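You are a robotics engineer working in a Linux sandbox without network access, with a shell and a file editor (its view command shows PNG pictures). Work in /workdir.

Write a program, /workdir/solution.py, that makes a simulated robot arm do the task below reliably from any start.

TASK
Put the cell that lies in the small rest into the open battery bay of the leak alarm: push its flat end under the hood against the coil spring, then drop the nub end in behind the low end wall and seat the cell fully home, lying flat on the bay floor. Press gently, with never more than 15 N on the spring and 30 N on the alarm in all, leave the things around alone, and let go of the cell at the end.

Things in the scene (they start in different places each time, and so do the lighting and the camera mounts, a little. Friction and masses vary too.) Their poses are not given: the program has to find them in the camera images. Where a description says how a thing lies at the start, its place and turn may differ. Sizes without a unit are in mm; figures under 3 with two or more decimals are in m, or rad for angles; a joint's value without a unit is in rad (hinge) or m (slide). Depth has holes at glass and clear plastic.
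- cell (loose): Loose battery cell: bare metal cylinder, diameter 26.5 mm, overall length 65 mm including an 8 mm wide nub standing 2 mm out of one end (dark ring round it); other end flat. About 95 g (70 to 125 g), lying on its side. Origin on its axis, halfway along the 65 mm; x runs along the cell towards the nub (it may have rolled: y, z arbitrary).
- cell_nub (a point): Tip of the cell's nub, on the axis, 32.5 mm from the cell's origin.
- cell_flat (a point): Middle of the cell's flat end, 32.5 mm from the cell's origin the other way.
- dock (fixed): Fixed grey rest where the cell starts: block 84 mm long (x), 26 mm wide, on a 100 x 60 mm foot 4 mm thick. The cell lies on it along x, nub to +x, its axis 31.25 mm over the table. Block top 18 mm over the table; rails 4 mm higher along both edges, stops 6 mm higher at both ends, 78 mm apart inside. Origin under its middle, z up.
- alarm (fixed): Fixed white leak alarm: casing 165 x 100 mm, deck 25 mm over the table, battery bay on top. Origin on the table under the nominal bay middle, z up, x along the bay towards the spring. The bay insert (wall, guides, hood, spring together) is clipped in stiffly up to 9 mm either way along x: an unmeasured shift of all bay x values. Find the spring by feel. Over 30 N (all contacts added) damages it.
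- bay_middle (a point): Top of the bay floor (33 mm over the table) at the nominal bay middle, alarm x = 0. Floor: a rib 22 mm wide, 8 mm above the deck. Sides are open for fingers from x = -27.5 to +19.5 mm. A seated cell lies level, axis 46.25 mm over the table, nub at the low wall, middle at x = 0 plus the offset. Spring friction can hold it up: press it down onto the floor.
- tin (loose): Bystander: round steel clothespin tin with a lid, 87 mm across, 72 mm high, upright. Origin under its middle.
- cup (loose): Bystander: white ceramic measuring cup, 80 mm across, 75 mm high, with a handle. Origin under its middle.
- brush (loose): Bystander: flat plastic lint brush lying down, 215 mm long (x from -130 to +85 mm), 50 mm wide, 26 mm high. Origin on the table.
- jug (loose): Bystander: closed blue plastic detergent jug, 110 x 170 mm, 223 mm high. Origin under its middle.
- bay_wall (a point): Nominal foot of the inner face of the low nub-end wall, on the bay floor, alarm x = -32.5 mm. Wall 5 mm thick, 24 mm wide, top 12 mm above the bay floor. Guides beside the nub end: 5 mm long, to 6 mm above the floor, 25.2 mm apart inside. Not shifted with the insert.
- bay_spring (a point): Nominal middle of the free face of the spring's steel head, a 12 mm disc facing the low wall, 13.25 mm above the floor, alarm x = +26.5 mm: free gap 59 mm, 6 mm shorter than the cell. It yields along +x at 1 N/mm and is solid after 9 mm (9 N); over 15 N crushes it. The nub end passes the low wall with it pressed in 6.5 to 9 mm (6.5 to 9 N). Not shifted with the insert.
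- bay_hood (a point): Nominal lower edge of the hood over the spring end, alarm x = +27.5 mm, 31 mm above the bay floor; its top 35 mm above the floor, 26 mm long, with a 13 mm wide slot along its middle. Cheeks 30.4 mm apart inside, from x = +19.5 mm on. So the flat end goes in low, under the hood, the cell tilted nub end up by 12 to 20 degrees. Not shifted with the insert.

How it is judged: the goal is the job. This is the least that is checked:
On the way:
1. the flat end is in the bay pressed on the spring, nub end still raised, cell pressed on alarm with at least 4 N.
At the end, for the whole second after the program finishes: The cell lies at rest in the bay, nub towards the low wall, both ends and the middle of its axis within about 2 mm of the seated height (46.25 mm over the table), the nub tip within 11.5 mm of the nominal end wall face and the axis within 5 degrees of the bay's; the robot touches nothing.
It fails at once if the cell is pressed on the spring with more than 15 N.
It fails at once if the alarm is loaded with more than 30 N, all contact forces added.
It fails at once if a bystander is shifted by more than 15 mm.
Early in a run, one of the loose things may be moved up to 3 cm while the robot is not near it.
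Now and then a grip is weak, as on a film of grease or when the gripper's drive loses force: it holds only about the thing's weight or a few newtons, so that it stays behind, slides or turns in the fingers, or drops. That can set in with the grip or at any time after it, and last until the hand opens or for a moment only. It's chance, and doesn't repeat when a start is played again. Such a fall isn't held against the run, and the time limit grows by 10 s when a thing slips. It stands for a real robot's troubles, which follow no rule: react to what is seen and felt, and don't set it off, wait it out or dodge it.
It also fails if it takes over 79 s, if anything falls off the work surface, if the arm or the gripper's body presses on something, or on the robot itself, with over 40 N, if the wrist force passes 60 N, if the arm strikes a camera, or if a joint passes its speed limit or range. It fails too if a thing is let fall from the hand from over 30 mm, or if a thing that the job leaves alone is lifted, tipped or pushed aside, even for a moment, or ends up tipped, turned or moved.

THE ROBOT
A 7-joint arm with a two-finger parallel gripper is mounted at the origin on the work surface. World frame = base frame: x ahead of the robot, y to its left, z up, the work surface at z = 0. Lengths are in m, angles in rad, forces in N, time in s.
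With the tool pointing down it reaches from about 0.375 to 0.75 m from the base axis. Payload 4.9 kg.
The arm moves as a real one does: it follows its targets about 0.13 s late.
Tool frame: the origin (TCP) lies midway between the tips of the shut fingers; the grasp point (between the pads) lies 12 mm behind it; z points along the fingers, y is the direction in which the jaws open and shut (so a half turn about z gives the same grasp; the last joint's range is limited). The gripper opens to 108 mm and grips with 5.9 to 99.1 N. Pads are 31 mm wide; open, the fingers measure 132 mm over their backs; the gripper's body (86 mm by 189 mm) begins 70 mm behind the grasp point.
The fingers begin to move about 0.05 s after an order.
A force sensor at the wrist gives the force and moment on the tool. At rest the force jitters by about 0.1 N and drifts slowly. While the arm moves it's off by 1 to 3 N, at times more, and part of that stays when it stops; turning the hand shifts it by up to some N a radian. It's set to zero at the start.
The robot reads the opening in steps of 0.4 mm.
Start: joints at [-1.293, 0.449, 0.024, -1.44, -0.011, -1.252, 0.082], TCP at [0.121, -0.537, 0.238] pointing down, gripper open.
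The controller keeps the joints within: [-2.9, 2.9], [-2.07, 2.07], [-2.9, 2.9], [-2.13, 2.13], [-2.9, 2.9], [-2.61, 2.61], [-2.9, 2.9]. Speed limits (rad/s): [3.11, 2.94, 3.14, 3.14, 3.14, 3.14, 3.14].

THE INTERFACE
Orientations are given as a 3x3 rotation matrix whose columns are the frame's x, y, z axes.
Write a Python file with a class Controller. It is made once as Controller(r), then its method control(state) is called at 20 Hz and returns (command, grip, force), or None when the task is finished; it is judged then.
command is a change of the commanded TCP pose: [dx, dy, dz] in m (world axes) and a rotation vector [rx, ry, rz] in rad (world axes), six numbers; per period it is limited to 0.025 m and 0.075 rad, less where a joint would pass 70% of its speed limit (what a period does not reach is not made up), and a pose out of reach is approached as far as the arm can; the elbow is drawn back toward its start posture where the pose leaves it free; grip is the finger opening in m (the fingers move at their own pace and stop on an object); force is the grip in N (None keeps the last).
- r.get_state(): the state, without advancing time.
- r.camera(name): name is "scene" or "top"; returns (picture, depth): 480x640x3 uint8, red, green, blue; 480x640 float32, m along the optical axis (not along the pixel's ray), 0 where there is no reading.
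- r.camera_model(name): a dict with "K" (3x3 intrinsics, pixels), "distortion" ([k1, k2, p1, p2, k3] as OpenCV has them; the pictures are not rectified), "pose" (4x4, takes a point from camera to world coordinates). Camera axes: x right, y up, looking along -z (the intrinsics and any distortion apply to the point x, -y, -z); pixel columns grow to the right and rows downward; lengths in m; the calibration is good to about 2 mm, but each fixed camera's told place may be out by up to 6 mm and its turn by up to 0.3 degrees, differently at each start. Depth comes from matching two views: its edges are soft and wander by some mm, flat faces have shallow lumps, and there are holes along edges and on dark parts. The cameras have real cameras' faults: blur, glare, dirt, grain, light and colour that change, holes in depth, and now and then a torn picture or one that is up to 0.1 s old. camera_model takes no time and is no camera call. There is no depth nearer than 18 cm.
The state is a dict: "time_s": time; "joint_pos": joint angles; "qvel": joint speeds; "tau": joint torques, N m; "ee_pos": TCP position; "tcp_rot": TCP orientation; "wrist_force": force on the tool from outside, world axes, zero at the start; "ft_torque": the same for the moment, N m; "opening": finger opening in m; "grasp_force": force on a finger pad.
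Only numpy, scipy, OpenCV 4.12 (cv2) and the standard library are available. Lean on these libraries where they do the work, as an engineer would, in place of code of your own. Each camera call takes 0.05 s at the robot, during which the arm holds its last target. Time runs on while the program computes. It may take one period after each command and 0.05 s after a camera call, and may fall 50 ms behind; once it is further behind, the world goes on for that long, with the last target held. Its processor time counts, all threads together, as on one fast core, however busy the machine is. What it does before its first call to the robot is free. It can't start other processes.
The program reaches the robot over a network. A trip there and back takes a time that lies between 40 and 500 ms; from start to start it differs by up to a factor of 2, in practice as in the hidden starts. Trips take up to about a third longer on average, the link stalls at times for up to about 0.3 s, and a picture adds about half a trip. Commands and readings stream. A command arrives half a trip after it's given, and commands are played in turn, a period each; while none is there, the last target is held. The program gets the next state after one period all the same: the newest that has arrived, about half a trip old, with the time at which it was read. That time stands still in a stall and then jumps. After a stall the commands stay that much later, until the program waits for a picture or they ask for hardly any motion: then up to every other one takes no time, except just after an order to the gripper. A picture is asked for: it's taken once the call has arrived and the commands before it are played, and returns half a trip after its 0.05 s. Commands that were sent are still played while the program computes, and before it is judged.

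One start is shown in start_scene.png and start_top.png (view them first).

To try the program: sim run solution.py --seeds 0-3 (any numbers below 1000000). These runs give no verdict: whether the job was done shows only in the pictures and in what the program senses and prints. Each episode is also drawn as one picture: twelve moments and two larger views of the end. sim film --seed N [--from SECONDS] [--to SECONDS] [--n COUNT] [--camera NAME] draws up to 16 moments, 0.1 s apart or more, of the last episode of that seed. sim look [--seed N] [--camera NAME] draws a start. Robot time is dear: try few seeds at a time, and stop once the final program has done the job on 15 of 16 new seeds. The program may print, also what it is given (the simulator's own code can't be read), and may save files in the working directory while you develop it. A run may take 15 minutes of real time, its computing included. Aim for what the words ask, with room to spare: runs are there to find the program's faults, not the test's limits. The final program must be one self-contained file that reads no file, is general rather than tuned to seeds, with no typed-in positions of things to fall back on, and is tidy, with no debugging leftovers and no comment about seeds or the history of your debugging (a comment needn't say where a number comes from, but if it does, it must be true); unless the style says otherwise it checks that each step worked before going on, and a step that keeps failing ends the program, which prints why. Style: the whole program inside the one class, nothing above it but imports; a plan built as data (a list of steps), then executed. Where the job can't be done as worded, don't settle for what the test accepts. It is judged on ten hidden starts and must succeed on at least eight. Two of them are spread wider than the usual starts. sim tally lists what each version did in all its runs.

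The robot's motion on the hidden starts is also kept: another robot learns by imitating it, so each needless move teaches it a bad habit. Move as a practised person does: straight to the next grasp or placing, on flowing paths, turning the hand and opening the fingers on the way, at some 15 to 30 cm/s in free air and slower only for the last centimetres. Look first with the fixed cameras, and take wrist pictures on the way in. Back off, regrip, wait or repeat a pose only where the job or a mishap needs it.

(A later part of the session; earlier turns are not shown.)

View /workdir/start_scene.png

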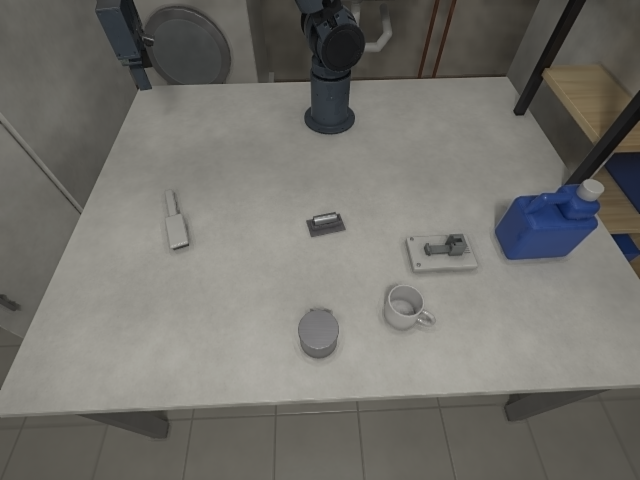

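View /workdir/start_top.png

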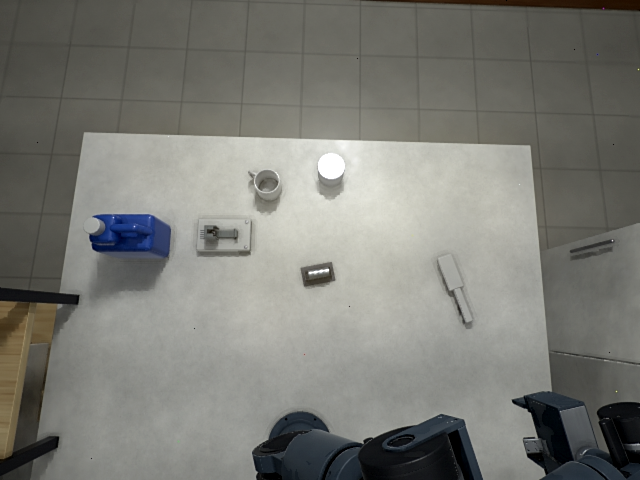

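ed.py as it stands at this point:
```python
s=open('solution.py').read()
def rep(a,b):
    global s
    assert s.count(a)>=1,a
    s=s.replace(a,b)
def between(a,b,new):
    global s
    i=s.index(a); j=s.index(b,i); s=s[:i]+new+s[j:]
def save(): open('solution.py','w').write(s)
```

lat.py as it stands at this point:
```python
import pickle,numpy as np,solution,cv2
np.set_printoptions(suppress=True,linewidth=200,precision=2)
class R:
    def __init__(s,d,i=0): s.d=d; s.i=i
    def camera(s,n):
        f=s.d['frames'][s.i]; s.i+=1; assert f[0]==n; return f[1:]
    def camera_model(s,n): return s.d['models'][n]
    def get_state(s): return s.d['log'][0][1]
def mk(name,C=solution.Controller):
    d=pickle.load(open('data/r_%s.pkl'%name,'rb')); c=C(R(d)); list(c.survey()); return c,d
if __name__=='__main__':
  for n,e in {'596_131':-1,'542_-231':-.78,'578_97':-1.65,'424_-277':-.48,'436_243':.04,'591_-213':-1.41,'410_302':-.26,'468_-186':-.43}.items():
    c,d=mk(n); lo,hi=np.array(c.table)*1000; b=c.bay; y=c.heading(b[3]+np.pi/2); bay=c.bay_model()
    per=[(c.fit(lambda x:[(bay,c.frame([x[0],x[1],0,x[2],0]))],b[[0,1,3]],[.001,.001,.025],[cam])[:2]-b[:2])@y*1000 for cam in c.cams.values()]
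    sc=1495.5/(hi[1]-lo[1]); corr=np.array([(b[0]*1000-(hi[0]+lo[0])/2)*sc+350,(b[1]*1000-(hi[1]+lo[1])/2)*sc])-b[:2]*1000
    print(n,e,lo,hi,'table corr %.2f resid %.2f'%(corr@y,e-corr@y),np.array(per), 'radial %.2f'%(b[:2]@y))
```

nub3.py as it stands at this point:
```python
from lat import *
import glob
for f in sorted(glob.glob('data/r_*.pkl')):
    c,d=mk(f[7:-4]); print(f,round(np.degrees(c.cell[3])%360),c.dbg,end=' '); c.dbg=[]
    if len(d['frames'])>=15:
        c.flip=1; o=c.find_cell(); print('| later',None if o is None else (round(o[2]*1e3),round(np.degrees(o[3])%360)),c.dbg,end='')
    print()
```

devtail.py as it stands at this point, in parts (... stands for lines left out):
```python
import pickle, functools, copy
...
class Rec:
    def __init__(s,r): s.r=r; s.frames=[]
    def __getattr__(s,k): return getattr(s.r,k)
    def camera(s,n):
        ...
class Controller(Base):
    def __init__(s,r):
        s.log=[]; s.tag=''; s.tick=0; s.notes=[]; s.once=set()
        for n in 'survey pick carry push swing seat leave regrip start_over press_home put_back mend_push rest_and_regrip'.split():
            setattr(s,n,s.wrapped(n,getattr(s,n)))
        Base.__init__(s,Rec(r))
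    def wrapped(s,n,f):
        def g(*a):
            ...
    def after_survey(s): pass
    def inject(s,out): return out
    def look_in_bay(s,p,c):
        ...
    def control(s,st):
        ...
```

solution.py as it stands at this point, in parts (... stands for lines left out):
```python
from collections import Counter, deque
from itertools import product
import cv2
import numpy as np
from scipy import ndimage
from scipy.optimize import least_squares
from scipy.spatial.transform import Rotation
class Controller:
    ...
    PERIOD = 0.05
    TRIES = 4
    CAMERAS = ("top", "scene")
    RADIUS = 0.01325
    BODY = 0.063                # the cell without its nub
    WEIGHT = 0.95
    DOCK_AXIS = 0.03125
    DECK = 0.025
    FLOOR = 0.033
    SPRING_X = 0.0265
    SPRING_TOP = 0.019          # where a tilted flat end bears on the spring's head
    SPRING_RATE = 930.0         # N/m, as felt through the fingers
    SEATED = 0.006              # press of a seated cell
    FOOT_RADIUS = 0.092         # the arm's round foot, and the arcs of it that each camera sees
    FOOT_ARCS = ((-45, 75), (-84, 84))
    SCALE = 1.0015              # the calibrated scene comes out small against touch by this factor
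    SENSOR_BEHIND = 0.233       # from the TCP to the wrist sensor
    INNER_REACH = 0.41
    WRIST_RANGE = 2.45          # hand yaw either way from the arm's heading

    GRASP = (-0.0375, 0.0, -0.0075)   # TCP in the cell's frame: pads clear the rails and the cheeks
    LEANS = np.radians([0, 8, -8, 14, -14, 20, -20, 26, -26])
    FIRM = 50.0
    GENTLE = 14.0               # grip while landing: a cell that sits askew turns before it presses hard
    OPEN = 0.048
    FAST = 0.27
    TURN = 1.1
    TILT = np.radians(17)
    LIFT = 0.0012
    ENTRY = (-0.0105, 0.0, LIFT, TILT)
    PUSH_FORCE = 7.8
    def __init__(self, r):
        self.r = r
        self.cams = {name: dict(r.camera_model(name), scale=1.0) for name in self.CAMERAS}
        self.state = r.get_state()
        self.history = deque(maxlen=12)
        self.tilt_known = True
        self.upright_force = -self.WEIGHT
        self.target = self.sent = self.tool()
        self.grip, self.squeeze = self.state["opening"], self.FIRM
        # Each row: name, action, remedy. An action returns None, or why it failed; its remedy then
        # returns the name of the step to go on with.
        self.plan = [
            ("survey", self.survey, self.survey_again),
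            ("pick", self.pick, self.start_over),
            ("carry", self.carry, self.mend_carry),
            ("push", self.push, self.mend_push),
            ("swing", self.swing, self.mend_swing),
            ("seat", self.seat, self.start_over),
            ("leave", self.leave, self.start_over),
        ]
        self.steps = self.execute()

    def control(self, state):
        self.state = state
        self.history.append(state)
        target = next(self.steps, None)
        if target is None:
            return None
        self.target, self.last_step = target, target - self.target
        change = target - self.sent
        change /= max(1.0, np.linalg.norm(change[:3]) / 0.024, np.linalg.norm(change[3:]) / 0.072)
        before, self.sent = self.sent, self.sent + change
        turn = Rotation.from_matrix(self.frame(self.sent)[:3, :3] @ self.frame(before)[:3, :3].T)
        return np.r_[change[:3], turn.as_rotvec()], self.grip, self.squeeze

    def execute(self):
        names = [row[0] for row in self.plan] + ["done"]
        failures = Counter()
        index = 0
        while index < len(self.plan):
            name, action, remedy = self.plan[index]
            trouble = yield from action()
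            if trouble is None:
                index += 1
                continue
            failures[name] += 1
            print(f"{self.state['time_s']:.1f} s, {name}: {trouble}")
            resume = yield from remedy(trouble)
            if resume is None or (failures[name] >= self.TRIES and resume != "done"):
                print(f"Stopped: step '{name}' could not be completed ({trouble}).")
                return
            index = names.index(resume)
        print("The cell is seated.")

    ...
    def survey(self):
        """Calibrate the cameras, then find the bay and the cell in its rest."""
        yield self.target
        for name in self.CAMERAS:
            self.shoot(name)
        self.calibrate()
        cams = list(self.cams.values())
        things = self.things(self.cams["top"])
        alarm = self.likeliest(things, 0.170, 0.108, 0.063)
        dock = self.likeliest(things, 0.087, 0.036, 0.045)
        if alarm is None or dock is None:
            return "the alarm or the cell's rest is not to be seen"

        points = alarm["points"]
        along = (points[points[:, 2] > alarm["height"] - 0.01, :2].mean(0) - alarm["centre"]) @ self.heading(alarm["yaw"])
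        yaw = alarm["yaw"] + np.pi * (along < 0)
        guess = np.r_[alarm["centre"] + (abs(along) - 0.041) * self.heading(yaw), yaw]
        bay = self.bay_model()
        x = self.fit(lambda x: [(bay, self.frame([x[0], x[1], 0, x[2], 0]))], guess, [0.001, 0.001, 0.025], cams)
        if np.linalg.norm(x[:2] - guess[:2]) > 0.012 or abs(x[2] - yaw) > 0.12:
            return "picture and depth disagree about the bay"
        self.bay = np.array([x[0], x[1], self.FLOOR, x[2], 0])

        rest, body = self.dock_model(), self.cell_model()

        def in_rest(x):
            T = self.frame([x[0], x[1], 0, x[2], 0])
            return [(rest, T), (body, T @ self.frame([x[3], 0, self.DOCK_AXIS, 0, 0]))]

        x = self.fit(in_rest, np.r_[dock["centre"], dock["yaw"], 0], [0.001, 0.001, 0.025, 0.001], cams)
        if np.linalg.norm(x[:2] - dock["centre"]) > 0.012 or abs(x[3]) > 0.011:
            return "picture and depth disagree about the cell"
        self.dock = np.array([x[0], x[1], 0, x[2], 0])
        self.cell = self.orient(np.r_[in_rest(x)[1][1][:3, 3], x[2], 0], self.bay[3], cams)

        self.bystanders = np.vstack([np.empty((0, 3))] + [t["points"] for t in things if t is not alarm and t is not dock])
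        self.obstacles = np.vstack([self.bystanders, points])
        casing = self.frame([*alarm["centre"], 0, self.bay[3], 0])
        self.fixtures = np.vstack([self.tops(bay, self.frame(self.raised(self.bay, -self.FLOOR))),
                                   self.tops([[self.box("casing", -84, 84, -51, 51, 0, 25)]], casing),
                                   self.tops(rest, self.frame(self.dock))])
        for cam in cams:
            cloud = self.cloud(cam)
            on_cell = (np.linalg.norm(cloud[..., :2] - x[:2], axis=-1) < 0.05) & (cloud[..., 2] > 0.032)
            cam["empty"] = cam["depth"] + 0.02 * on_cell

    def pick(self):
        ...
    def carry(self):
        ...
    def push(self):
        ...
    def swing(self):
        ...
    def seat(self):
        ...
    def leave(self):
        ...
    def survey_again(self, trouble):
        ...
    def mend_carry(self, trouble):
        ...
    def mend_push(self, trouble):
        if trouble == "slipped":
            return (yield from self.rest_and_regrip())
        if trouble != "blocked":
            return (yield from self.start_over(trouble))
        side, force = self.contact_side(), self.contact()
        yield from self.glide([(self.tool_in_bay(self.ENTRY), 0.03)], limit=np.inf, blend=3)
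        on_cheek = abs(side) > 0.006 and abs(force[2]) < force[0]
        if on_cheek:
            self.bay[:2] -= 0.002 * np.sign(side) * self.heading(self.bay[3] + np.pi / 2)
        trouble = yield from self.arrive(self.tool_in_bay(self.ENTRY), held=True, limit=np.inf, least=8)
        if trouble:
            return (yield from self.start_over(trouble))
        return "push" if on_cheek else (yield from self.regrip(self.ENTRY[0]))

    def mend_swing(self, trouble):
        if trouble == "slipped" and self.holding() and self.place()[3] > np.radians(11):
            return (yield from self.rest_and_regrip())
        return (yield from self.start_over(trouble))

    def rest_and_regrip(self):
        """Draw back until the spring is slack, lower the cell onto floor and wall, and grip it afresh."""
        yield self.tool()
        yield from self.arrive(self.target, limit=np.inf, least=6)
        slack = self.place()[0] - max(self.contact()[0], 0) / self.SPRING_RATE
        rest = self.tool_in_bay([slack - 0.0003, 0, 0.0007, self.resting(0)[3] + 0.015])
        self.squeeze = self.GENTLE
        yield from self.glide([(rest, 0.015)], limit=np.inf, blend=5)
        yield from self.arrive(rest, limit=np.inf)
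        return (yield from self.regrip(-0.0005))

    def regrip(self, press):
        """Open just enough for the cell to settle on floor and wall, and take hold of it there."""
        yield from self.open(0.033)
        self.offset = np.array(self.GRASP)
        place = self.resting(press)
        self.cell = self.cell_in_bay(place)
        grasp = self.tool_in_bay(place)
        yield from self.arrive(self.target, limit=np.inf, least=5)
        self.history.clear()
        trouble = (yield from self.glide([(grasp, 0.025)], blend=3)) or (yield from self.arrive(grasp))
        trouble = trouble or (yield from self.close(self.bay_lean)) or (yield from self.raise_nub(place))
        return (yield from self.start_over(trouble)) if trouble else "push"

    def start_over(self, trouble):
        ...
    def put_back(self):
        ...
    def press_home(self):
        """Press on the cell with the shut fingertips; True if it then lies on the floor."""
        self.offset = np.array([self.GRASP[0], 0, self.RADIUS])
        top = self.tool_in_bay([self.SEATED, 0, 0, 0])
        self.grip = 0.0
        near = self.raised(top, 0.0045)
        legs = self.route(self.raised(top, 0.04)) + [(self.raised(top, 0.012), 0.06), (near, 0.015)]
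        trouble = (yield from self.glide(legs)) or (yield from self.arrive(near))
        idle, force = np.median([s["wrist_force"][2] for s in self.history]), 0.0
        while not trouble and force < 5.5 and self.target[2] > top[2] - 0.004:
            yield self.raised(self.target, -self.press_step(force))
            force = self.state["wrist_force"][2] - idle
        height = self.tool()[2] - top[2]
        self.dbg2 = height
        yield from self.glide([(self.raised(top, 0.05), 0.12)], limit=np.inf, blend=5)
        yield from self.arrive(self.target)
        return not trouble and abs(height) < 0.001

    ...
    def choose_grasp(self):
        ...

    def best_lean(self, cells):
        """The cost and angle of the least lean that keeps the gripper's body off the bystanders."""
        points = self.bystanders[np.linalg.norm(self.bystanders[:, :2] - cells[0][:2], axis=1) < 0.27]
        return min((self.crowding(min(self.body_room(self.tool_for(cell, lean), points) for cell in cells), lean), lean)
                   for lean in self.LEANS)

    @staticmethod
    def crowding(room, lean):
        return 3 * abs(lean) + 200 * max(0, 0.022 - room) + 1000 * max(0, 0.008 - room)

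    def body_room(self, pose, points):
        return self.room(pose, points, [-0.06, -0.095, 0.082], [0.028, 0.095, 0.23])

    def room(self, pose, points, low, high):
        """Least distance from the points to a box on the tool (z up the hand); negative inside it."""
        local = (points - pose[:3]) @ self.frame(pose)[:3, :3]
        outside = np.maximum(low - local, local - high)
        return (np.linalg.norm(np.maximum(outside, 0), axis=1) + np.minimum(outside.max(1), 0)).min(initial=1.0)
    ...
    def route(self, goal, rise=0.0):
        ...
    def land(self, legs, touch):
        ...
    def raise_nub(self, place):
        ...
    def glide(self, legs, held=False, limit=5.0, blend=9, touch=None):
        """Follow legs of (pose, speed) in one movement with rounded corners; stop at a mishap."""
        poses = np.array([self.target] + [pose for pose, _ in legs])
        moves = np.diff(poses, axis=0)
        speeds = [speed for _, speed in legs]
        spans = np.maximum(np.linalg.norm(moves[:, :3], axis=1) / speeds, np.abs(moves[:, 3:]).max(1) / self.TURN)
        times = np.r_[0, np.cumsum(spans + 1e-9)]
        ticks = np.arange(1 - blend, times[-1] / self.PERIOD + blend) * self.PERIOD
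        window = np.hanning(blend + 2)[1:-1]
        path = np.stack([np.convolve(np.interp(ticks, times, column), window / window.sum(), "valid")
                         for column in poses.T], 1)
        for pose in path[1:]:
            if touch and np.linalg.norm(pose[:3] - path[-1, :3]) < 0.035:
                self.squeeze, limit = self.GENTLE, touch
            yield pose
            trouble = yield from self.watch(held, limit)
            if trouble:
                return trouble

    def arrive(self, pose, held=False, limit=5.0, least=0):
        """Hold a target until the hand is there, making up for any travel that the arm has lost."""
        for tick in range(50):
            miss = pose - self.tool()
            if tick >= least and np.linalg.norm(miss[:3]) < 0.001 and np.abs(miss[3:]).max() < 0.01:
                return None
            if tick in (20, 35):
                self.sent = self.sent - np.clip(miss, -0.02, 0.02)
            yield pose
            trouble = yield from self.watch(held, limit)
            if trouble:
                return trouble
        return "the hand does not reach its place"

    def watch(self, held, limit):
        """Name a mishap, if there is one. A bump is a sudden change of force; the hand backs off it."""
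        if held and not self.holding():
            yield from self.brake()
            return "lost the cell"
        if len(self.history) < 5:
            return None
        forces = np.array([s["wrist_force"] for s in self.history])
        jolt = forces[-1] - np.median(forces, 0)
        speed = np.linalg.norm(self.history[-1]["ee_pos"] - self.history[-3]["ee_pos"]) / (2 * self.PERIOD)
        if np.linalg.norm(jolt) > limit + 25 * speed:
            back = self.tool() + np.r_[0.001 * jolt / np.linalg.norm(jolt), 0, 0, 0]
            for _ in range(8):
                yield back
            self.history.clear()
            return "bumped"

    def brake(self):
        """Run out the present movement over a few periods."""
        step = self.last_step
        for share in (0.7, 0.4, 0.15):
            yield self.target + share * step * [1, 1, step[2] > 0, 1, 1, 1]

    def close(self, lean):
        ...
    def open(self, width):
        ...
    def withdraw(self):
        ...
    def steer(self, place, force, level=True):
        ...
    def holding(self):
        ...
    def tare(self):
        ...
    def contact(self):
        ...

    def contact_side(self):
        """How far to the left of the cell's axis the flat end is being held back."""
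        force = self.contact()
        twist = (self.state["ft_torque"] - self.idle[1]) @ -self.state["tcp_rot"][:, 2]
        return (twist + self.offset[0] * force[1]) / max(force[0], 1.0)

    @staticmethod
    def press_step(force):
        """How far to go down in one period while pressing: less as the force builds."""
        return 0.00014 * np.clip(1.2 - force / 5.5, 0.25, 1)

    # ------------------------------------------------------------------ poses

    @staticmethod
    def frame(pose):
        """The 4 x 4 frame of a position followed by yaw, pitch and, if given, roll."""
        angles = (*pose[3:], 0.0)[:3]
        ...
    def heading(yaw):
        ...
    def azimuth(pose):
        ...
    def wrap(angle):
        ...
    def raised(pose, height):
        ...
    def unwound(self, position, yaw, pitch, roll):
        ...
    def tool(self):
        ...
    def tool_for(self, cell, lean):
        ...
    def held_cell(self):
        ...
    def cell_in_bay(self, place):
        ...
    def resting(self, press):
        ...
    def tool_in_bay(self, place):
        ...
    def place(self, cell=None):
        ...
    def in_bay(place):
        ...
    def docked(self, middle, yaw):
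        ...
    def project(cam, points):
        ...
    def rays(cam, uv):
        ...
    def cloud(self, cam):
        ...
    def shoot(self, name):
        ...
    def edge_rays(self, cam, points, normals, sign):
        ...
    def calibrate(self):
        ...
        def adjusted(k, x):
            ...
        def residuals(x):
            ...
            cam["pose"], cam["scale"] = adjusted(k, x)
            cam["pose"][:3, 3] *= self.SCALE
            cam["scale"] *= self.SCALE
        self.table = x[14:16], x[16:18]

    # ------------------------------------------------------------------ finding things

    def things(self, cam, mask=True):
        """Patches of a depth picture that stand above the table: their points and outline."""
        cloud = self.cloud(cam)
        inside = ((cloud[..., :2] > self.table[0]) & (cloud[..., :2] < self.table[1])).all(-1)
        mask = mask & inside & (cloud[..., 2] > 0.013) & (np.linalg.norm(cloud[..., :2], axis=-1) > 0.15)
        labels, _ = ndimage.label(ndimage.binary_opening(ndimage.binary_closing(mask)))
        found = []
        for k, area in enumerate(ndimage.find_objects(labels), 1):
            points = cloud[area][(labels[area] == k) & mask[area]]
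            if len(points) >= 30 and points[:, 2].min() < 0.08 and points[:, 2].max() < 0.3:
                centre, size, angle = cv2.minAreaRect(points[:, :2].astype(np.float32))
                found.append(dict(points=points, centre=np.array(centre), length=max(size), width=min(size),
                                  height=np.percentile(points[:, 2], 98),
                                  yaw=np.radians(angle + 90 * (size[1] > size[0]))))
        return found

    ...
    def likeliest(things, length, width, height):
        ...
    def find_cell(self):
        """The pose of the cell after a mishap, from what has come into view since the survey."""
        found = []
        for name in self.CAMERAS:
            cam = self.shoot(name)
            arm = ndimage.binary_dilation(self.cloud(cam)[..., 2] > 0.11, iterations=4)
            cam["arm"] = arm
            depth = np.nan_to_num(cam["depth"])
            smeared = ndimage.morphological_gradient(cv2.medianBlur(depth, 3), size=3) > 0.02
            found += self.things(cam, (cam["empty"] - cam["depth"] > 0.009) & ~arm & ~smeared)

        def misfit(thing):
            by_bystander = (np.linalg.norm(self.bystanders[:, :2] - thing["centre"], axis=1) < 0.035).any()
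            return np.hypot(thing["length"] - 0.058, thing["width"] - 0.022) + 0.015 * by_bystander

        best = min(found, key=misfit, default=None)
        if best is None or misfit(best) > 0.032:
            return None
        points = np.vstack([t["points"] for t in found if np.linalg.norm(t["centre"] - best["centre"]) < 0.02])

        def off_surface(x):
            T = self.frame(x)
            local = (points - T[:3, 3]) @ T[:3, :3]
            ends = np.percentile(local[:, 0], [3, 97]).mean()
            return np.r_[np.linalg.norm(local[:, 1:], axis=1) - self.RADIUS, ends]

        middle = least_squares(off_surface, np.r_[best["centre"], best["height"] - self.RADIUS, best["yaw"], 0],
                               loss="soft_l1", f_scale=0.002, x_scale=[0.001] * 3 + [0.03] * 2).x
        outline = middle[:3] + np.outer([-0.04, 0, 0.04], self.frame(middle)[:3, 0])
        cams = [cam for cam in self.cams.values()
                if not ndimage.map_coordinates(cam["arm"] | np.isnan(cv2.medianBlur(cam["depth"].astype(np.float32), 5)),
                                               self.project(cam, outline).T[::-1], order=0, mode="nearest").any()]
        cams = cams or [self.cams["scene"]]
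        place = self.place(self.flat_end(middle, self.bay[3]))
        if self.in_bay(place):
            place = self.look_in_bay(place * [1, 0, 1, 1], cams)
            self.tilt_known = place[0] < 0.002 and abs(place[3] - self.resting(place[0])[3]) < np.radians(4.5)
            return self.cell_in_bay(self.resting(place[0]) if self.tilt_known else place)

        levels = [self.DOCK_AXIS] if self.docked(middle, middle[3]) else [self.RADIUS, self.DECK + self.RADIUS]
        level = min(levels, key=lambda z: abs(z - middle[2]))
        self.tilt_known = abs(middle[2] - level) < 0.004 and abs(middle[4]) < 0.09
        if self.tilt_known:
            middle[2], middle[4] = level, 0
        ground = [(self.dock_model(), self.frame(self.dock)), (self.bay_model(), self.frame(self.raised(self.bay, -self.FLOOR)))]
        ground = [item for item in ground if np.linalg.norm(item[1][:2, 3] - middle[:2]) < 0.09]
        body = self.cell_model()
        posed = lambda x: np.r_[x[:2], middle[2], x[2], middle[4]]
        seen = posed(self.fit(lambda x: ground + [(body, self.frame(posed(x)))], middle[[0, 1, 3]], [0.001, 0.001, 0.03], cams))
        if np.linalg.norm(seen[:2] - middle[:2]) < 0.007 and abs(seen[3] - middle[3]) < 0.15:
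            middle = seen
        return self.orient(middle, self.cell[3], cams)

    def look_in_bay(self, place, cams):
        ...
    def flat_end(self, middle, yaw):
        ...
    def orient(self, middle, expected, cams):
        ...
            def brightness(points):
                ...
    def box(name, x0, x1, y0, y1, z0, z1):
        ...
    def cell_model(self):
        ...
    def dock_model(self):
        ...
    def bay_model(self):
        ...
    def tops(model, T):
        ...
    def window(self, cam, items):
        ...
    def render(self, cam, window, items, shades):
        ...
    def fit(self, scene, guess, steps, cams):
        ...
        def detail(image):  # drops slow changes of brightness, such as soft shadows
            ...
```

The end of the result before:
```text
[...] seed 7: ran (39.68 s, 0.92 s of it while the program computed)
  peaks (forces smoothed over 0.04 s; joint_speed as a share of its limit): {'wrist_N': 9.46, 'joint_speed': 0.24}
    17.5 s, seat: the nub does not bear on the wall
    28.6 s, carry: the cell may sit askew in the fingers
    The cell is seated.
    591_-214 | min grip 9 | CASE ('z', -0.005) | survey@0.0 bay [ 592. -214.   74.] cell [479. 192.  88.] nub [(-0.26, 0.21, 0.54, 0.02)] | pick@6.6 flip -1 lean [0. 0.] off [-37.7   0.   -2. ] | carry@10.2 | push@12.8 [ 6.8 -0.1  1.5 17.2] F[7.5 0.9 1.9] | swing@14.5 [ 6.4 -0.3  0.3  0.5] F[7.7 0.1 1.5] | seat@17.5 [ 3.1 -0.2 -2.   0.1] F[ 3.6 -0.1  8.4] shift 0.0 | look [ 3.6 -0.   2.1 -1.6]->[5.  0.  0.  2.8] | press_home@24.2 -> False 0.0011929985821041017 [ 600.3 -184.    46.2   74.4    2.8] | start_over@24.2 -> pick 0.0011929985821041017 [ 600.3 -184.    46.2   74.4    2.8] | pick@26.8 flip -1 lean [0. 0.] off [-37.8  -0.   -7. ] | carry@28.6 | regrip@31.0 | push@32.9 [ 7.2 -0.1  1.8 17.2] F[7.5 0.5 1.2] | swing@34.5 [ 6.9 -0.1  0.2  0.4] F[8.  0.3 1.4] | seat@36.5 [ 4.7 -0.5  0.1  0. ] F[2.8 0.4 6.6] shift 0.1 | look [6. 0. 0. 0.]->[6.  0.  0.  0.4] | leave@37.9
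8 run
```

```bash
cd /workdir; python3 pl.py data/r_502_-266.pkl 17 29; python3 pl.py data/r_424_-277.pkl 8.5 16 pics/z2.png;  python3 pl.py data/r_579_97.pkl 7.5 22 pics/z.png
```

View /workdir/pics/z1.png

View /workdir/pics/z2.png

View /workdir/pics/z.png

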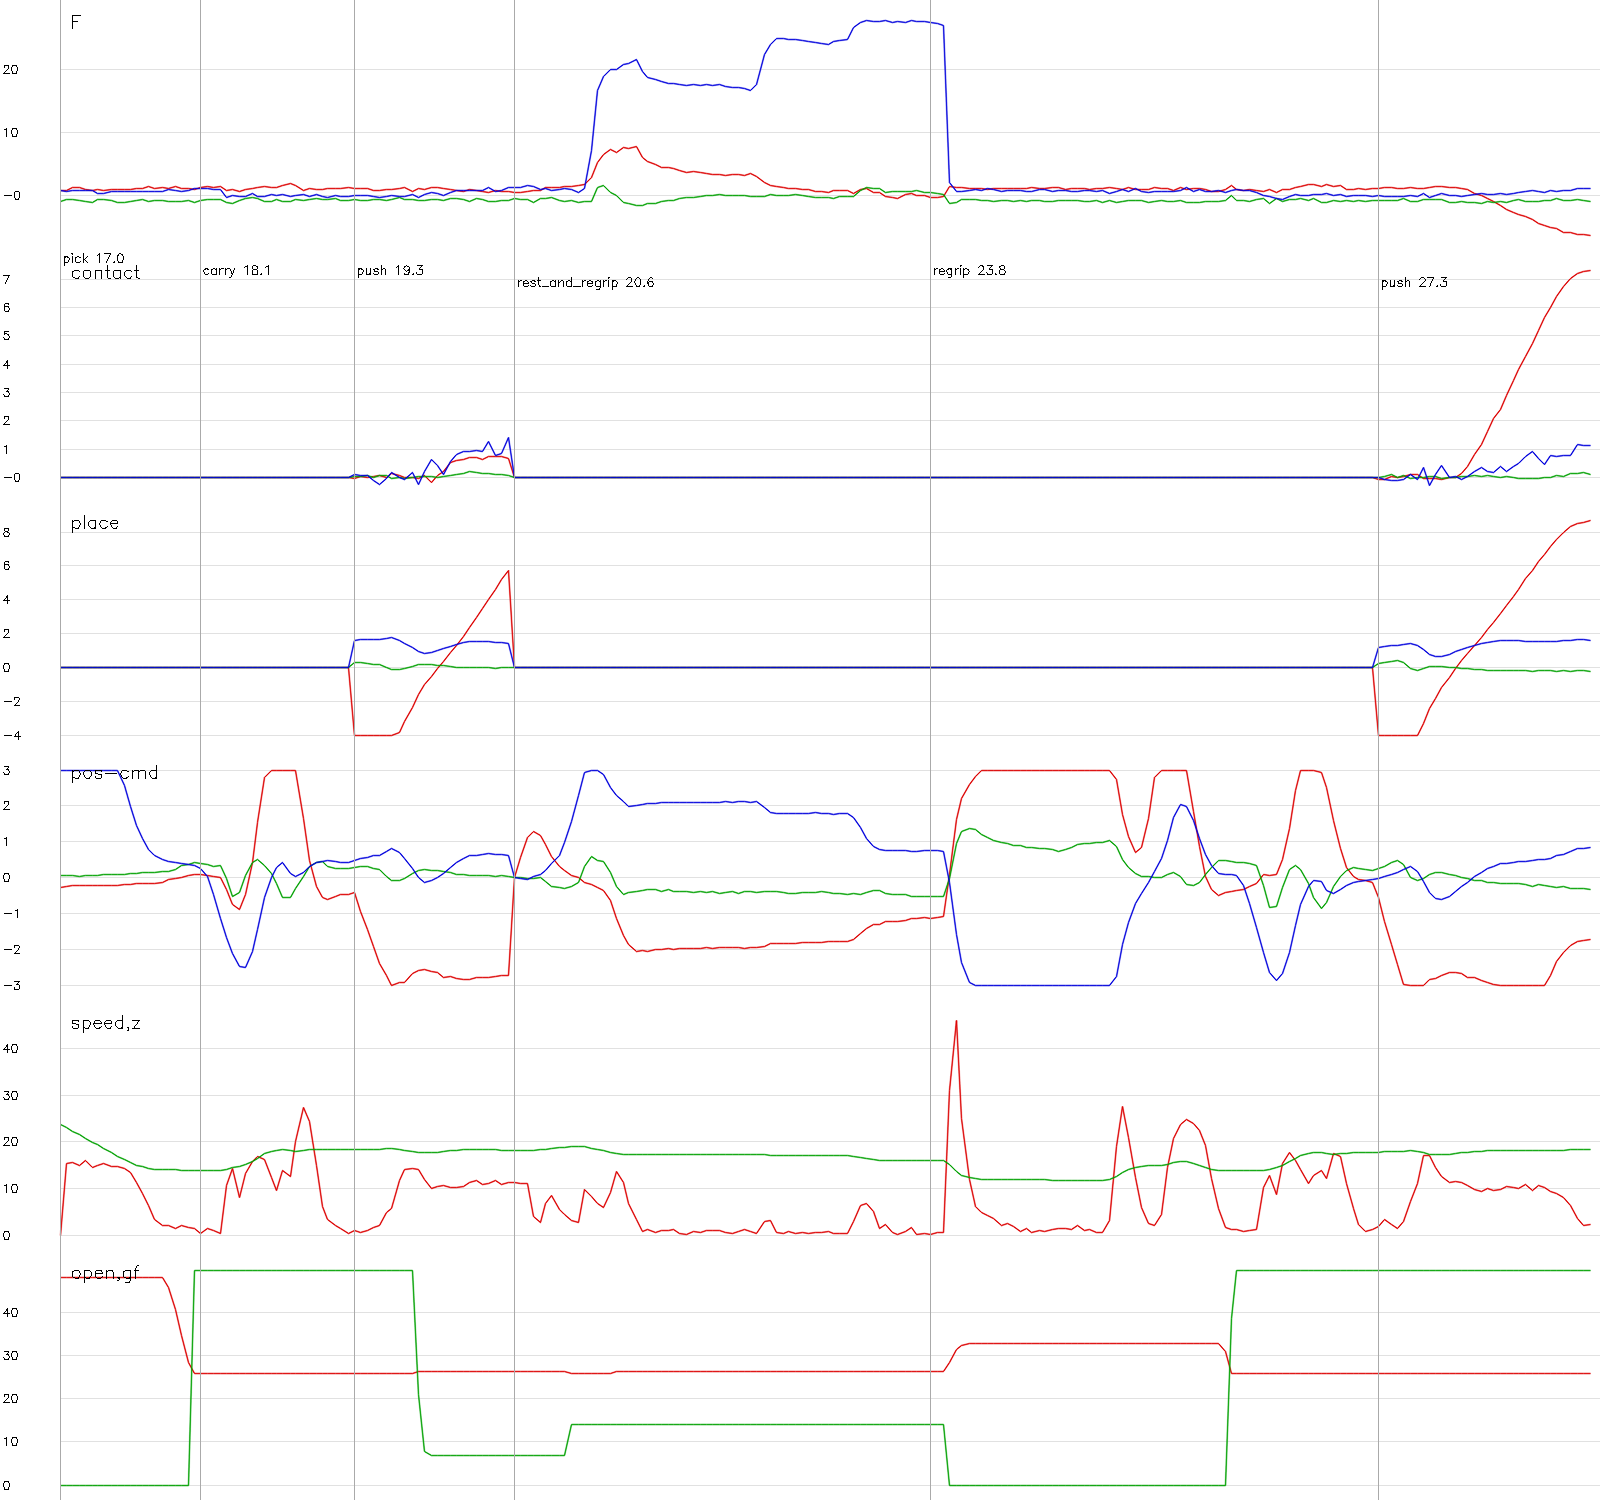

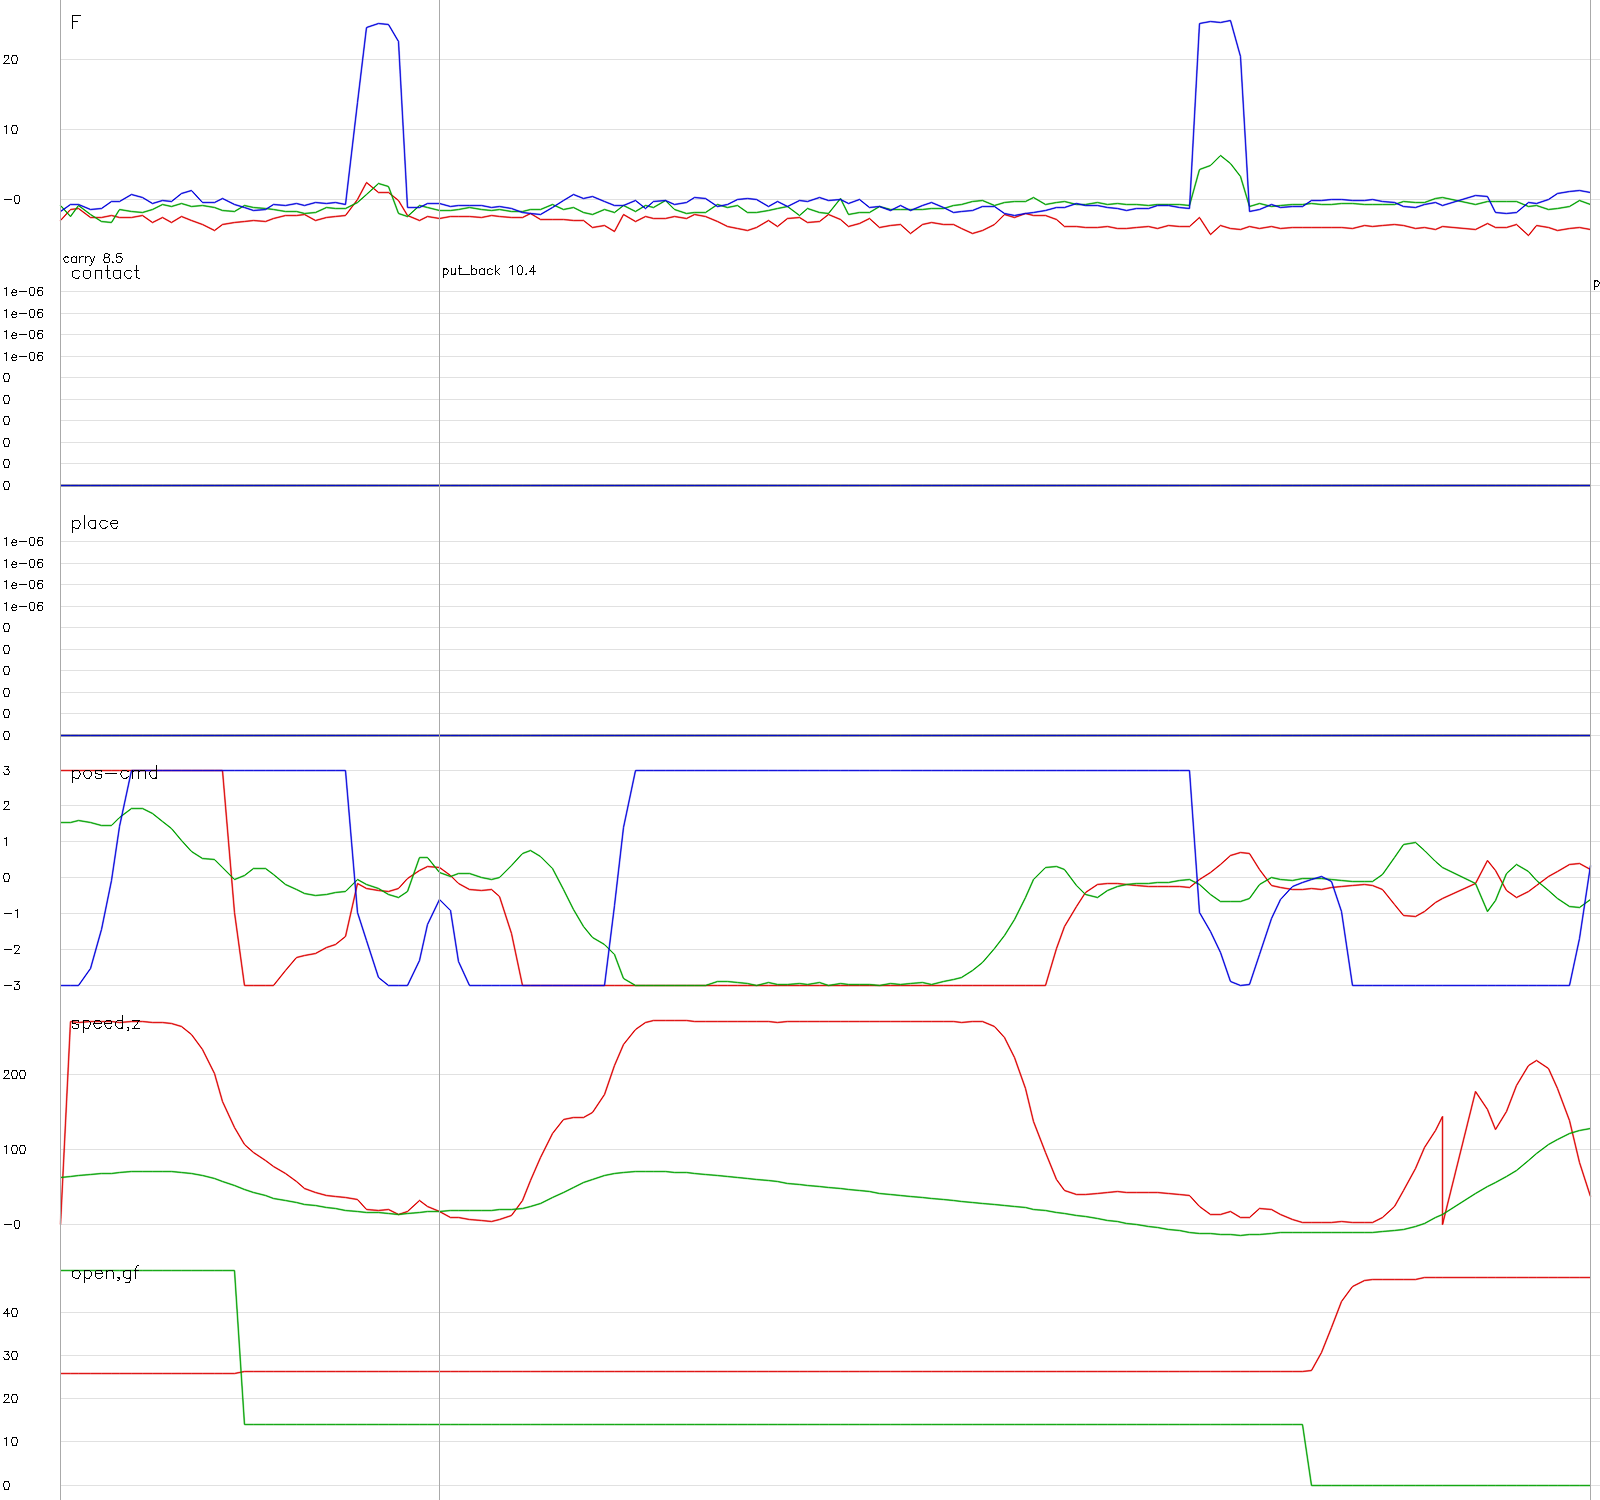

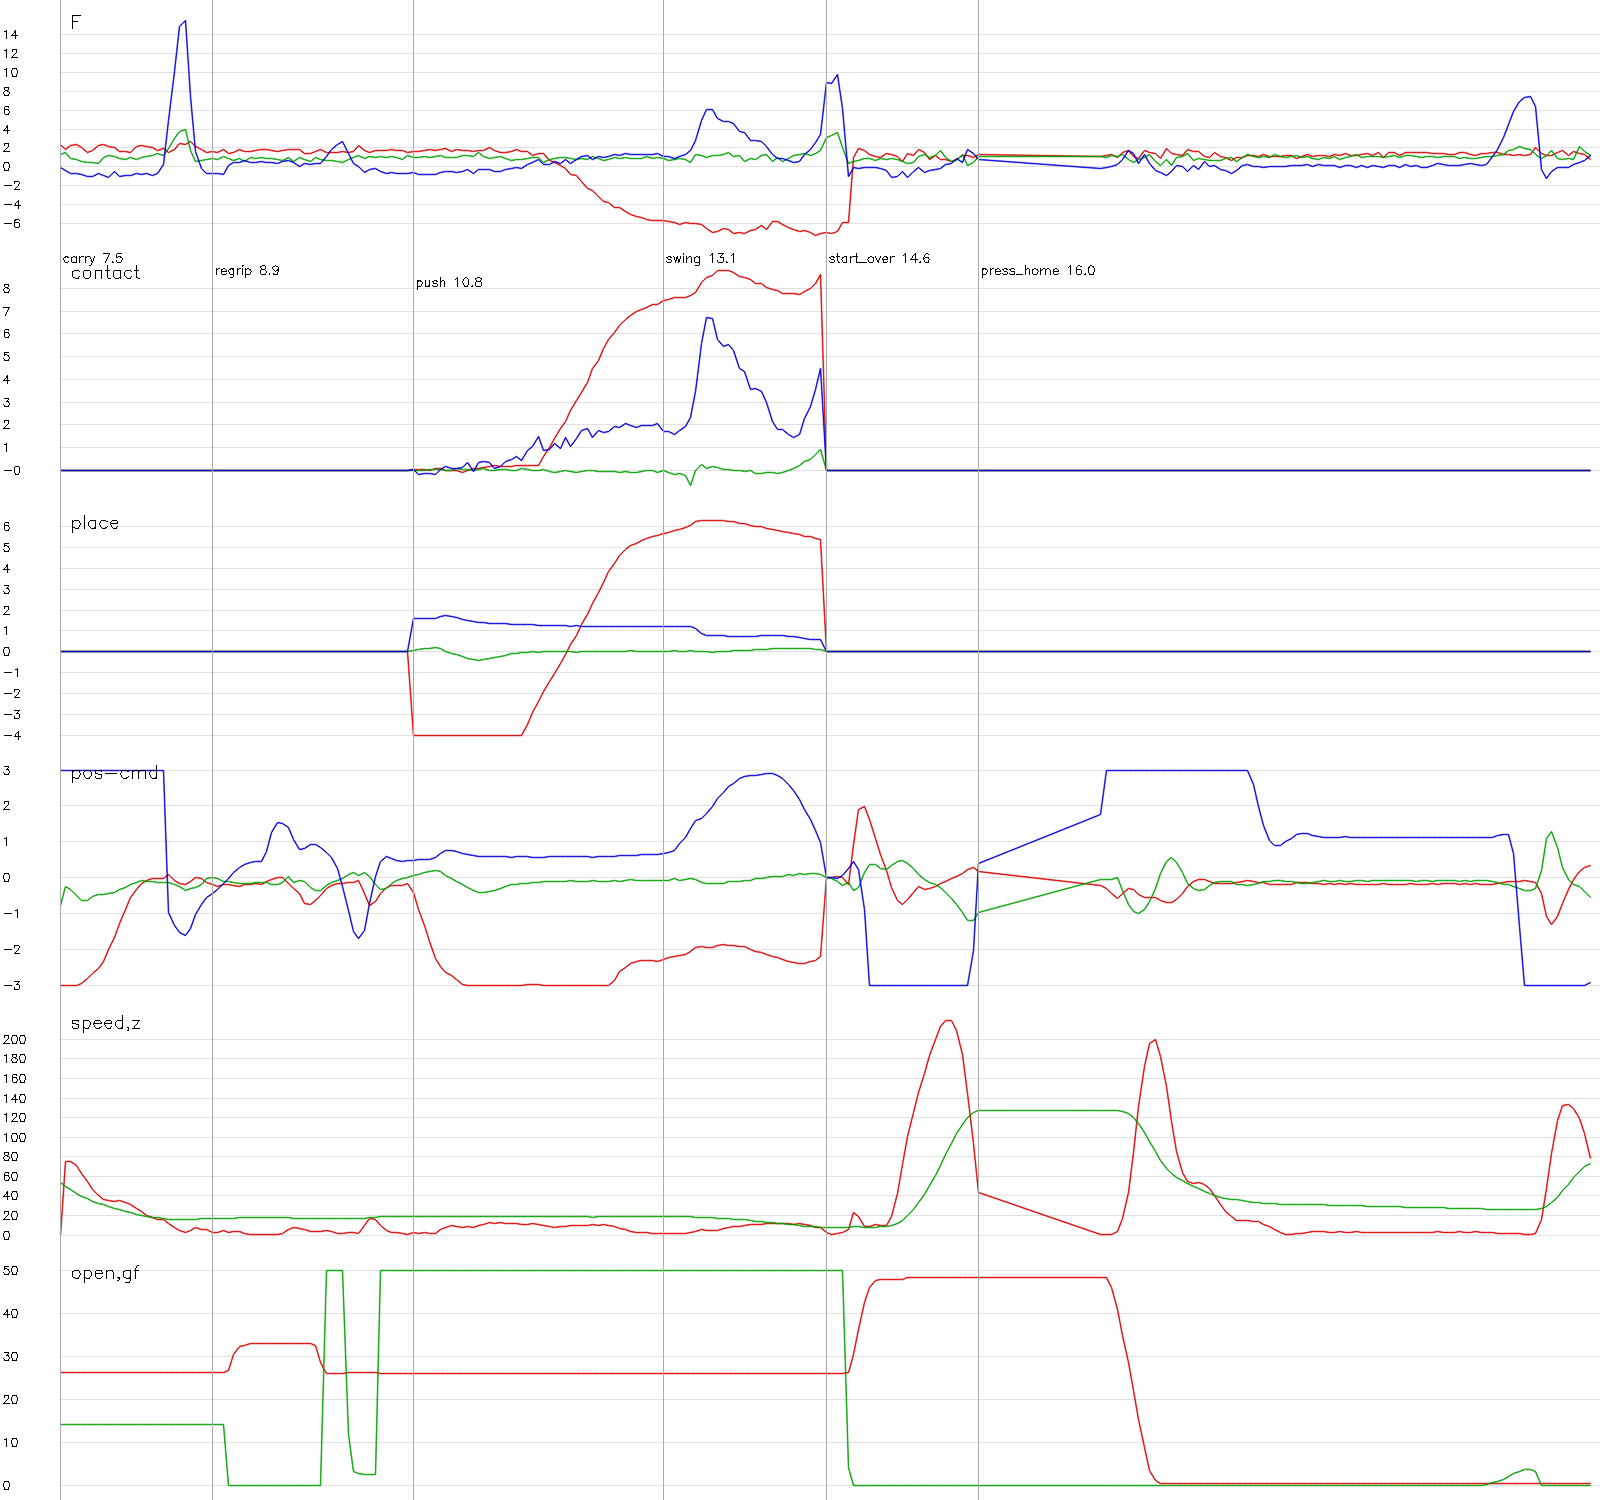

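```bash
cd /workdir; python3 - <<'E'
from ed import *
import re
import ed
between("    def rest_and_regrip(self)","    def regrip(self",'''    def slacken_and_regrip(self):
        """Draw back until the spring is slack, then grip the cell afresh."""
        yield from self.pause(self.tool(), 6)
        slack = self.place()[0] - max(self.contact()[0], 0) / self.SPRING_RATE
        yield from self.glide([(self.tool_in_bay([slack - 0.0003, 0, self.LIFT, self.TILT]), 0.015)], limit=10, blend=3)
        yield from self.pause(self.target, 3)
        return (yield from self.regrip(-0.0005))

''')
rep("self.rest_and_regrip()","self.slacken_and_regrip()")
rep("""        yield from self.arrive(self.target, limit=np.inf, least=5)
        self.history.clear()
""","""        yield from self.pause(self.target, 4)
        self.history.clear()
""")
rep("GENTLE = 14.0 ","GENTLE = 11.0 ")
rep("path[-1, :3]) < 0.035:","path[-1, :3]) < 0.027:")
between("        for tick in range(50):\n            miss","            yield pose\n            trouble = yield from self.watch(held, limit)\n            if trouble:\n                return trouble\n        return \"the hand",'''        for tick in range(60):
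            miss = pose - self.tool()
            slack = 1 if tick < 15 else 3
            if tick >= least and np.linalg.norm(miss[:3]) < 0.001 * slack and np.abs(miss[3:]).max() < 0.01 * slack:
                return None
            if tick in (20, 40) and np.isfinite(limit):
                self.sent = self.sent - np.clip(miss, -0.02, 0.02)
''')
rep("""            back = self.tool() + np.r_[0.001 * jolt / np.linalg.norm(jolt), 0, 0, 0]
            for _ in range(8):
                yield back
""","""            yield from self.pause(self.tool() + np.r_[0.001 * jolt / np.linalg.norm(jolt), 0, 0, 0], 8)
""")
rep("    def brake(self)","""    @staticmethod
    def pause(pose, periods):
        yield from [pose] * periods

    def brake(self)""")
between("        # Each row: name","        self.steps =",'''        self.by_feel = False
        # An action returns None, or why it failed; the remedy then names the step to go on with.
        self.plan = [
            # name, action, remedy, whether it is steered by feel
            ("survey", self.survey, self.survey_again, False),
            ("pick", self.pick, self.start_over, False),
            ("carry", self.carry, self.mend_carry, False),
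            ("push", self.push, self.mend_push, True),
            ("swing", self.swing, self.mend_swing, True),
            ("seat", self.seat, self.start_over, True),
            ("leave", self.leave, self.start_over, False),
        ]
''')
rep("""        self.state = state
        self.history.append(state)
""","""        fresh = state["time_s"] > self.state["time_s"]
        self.state = state
        if fresh or not self.history:
            self.history.append(state)
        elif self.by_feel:
            return np.zeros(6), self.grip, self.squeeze  # no new reading: do not press on blind
""")
rep("name, action, remedy = self.plan[index]","name, action, remedy, self.by_feel = self.plan[index]")
rep("""        idle, force = np.median([s["wrist_force"][2] for s in self.history]), 0.0
""","""        idle, force = np.median([s["wrist_force"][2] for s in self.history] or [0.0]), 0.0
        self.by_feel = True
""")
rep("        self.dbg2 = height\n","")
ed.s=re.sub(r"            self.dbg = .*\n","",ed.s)
rep("""        things = self.things(self.cams["top"])
        alarm = self.likeliest(things, 0.170, 0.108, 0.063)
        dock = self.likeliest(things, 0.087, 0.036, 0.045)
        if alarm is None or dock is None:
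            return "the alarm or the cell's rest is not to be seen"
""","""        things = self.things(self.cams["top"])
        sizes = (0.170, 0.108, 0.063), (0.087, 0.036, 0.045)
        alarm, dock = (self.likeliest(things, *size) or self.likeliest(self.things(cams[1], self.crisp(cams[1])), *size)
                       for size in sizes)
        if alarm is None or dock is None:
            return "the alarm or the cell's rest is not to be seen"
""")
between("        self.bystanders = np.vstack","        self.obstacles =",'''        standing = np.vstack([thing["points"] for thing in things])
        casing = self.frame([*alarm["centre"], 0, self.bay[3], 0])
        apart = lambda T, half: (np.abs((standing - T[:3, 3]) @ T[:3, :2]) > half).any(1) | (standing[:, 2] > 0.08)
        self.bystanders = standing[apart(casing, [0.097, 0.065]) & apart(self.frame(self.dock), [0.057, 0.035])]
''')
rep("""        self.obstacles = np.vstack([self.bystanders, points])
        casing = self.frame([*alarm["centre"], 0, self.bay[3], 0])
""","""        self.obstacles = np.vstack([self.bystanders, points])
""")
rep("""        mask = mask & inside & (cloud[..., 2] > 0.013) & (np.linalg.norm(cloud[..., :2], axis=-1) > 0.15)
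""","""        off_base = np.linalg.norm(cloud[..., :2], axis=-1) > 0.15
        mask = mask & inside & off_base & (cloud[..., 2] > 0.013) & (cloud[..., 2] < 0.23)
""")
rep(" and points[:, 2].max() < 0.3:",":")
rep("""            arm = ndimage.binary_dilation(self.cloud(cam)[..., 2] > 0.11, iterations=4)
            cam["arm"] = arm
            depth = np.nan_to_num(cam["depth"])
            smeared = ndimage.morphological_gradient(cv2.medianBlur(depth, 3), size=3) > 0.02
            found += self.things(cam, (cam["empty"] - cam["depth"] > 0.009) & ~arm & ~smeared)
""","""            arm = ndimage.binary_dilation(self.cloud(cam)[..., 2] > 0.11, iterations=4)
            cam["hidden"] = arm | ndimage.binary_opening(np.isnan(cam["depth"]), iterations=2)
            found += self.things(cam, (cam["empty"] - cam["depth"] > 0.009) & ~arm & self.crisp(cam))
""")
between("        cams = [cam for cam in self.cams.values()\n","        cams = cams or",'''        cams = [cam for cam in self.cams.values()
                if not ndimage.map_coordinates(cam["hidden"], self.project(cam, outline).T[::-1], order=0, cval=1).any()]
''')
rep("    def things(self",'''    @staticmethod
    def crisp(cam):
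        """The pixels whose depth is not smeared across an edge."""
        return ndimage.morphological_gradient(cv2.medianBlur(np.nan_to_num(cam["depth"]), 3), size=3) < 0.02

    def things(self''')
save()
E
sed -i 's/rest_and_regrip/slacken_and_regrip/' devtail.py
cat > chk.py <<'E'
from lat import *
import glob
class C(solution.Controller):
    def likeliest(s,things,*size):
        s.n=getattr(s,'n',0)+1
        return None if s.n%2 else solution.Controller.likeliest(things,*size)
for f in sorted(glob.glob('data/r_*.pkl')):
    c,d=mk(f[7:-4]); T=c.things(c.cams['top']); o=c.choose_grasp()
    mis=[min(np.linalg.norm([t['length']-l,t['width']-w,2*(t['height']-h)]) for t in T) for l,w,h in((.17,.108,.063),(.087,.036,.045))]
    c2=C(R(d)); g=c2.survey(); next(g)
    try: next(g)
    except StopIteration as e: r=e.value
    print(f[7:-4],len(T),np.round(mis,3)*1e3,c.flip,np.degrees([c.lean,c.bay_lean]),'near',[round(np.linalg.norm(c.bystanders[:,:2]-p[:2],axis=1).min()*1e3) for p in(c.bay,c.dock)],r or ((c2.bay-c.bay)[[0,1,3]]*[1e3,1e3,57],(c2.cell-c.cell)[[0,1,3]]*[1e3,1e3,57]))
E
python3 chk.py
```

```text
410_302 8 [7. 5.] -1 [0. 0.] near [176, 168] (array([ 0.  ,  0.02, -0.04]), array([ 0.55,  0.07, -0.15]))
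424_-277 8 [7. 5.] 1 [0. 0.] near [151, 169] (array([-0.01, -0.  , -0.03]), array([ 0.28, -0.12,  0.03]))
429_-161 8 [4. 3.] -1 [0. 0.] near [258, 179] (array([-0.01,  0.01,  0.05]), array([ 0.41, -0.07, -0.05]))
436_243 7 [4. 5.] -1 [0. 0.] near [193, 134] (array([ 0.01, -0.01, -0.07]), array([ 0., -0.,  0.]))
437_244 7 [4. 5.] -1 [0. 0.] near [193, 134] (array([ 0.01, -0.01, -0.07]), array([ 0., -0.,  0.]))
449_155 7 [5. 5.] -1 [0. 0.] near [257, 83] (array([ 0.  , -0.01, -0.08]), array([ 0.04,  0.02, -0.03]))
468_-186 7 [6. 5.] -1 [0. 0.] near [217, 276] (array([-0.  ,  0.02, -0.16]), array([ 1.37,  0.98, -0.62]))
501_-266 7 [5. 4.] -1 [0. 0.] near [160, 113] (array([0.01, 0.  , 0.02]), array([-1.17,  0.33,  0.17]))
502_-266 7 [5. 4.] -1 [0. 0.] near [160, 113] (array([0.01, 0.  , 0.02]), array([-1.17,  0.33,  0.17]))
512_151 7 [4. 5.] -1 [0. 0.] near [233, 152] (array([ 0.03, -0.06,  0.  ]), array([ 0.1 ,  0.01, -0.04]))
542_-231 7 [4. 3.] -1 [0. 0.] near [187, 210] (array([-0.01,  0.02, -0.01]), array([ 0.06,  0.07, -0.01]))
543_-231 7 [4. 3.] -1 [0. 0.] near [187, 210] (array([-0.01,  0.02, -0.01]), array([ 0.06,  0.07, -0.01]))
544_-130 7 [1. 4.] 1 [0. 0.] near [218, 116] (array([-0.01, -0.  , -0.01]), array([ 0.18, -0.15,  0.02]))
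559_176 7 [3. 3.] -1 [0. 0.] near [164, 93] (array([-0.01,  0.02, -0.08]), array([ 0.02, -0.01, -0.02]))
569_178 7 [4. 5.] -1 [0. 0.] near [197, 153] (array([-0.03, -0.01, -0.07]), array([0.07, 0.01, 0.01]))
578_97 7 [5. 3.] -1 [0. 0.] near [198, 123] (array([ 0.01, -0.01,  0.07]), array([ 0.18, -0.07, -0.06]))
579_97 7 [5. 3.] -1 [0. 0.] near [198, 123] (array([ 0.01, -0.01,  0.07]), array([ 0.18, -0.07, -0.06]))
585_-263 7 [5. 6.] -1 [0. 0.] near [121, 145] (array([-0.01,  0.01, -0.03]), array([ 0.04, -0.03, -0.01]))
590_203 7 [7. 5.] -1 [0. 0.] near [125, 165] (array([ 0.01, -0.04, -0.05]), array([-0.02,  0.09, -0.03]))
591_-213 7 [4. 5.] -1 [0. 0.] near [175, 264] (array([0.01, 0.  , 0.03]), array([ 1.24, -0.01, -0.75]))
591_-214 7 [4. 5.] -1 [0. 0.] near [175, 264] (array([0.01, 0.  , 0.03]), array([ 1.24, -0.01, -0.75]))
596_131 8 [2. 4.] -1 [0. 0.] near [150, 186] (array([ 0.01, -0.07,  0.09]), array([ 0.02,  0.  , -0.  ]))
599_-156 7 [3. 4.] -1 [0. 0.] near [174, 161] (array([0.  , 0.03, 0.04]), array([ 0.08, -0.  , -0.02]))
599_110 7 [2. 7.] -1 [0. 0.] near [123, 176] (array([-0.  , -0.01, -0.  ]), array([ 0.01, -0.  , -0.01]))
626_-96 7 [2. 7.] -1 [0. 0.] near [122, 177] (array([ 0.05, -0.03,  0.01]), array([ 0.23,  0.  , -0.  ]))
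637_-73 7 [3. 3.] -1 [0. 0.] near [125, 276] (array([-0.01, -0.01, -0.01]), array([-0.07,  0.03,  0.06]))
638_-99 8 [3. 1.] -1 [0. 0.] near [133, 107] (array([-0.01, -0.01, -0.06]), array([ 5.42, -1.02, -2.27]))
659_-165 7 [5. 4.] 1 [-26.   0.] near [99, 81] (array([-0.01, -0.02,  0.  ]), array([-0.02,  0.02,  0.04]))
s16 7 [5. 1.] 1 [-26.   0.] near [100, 80] (array([0.  , 0.02, 0.01]), array([ 0.04, -0.01, -0.01]))
```

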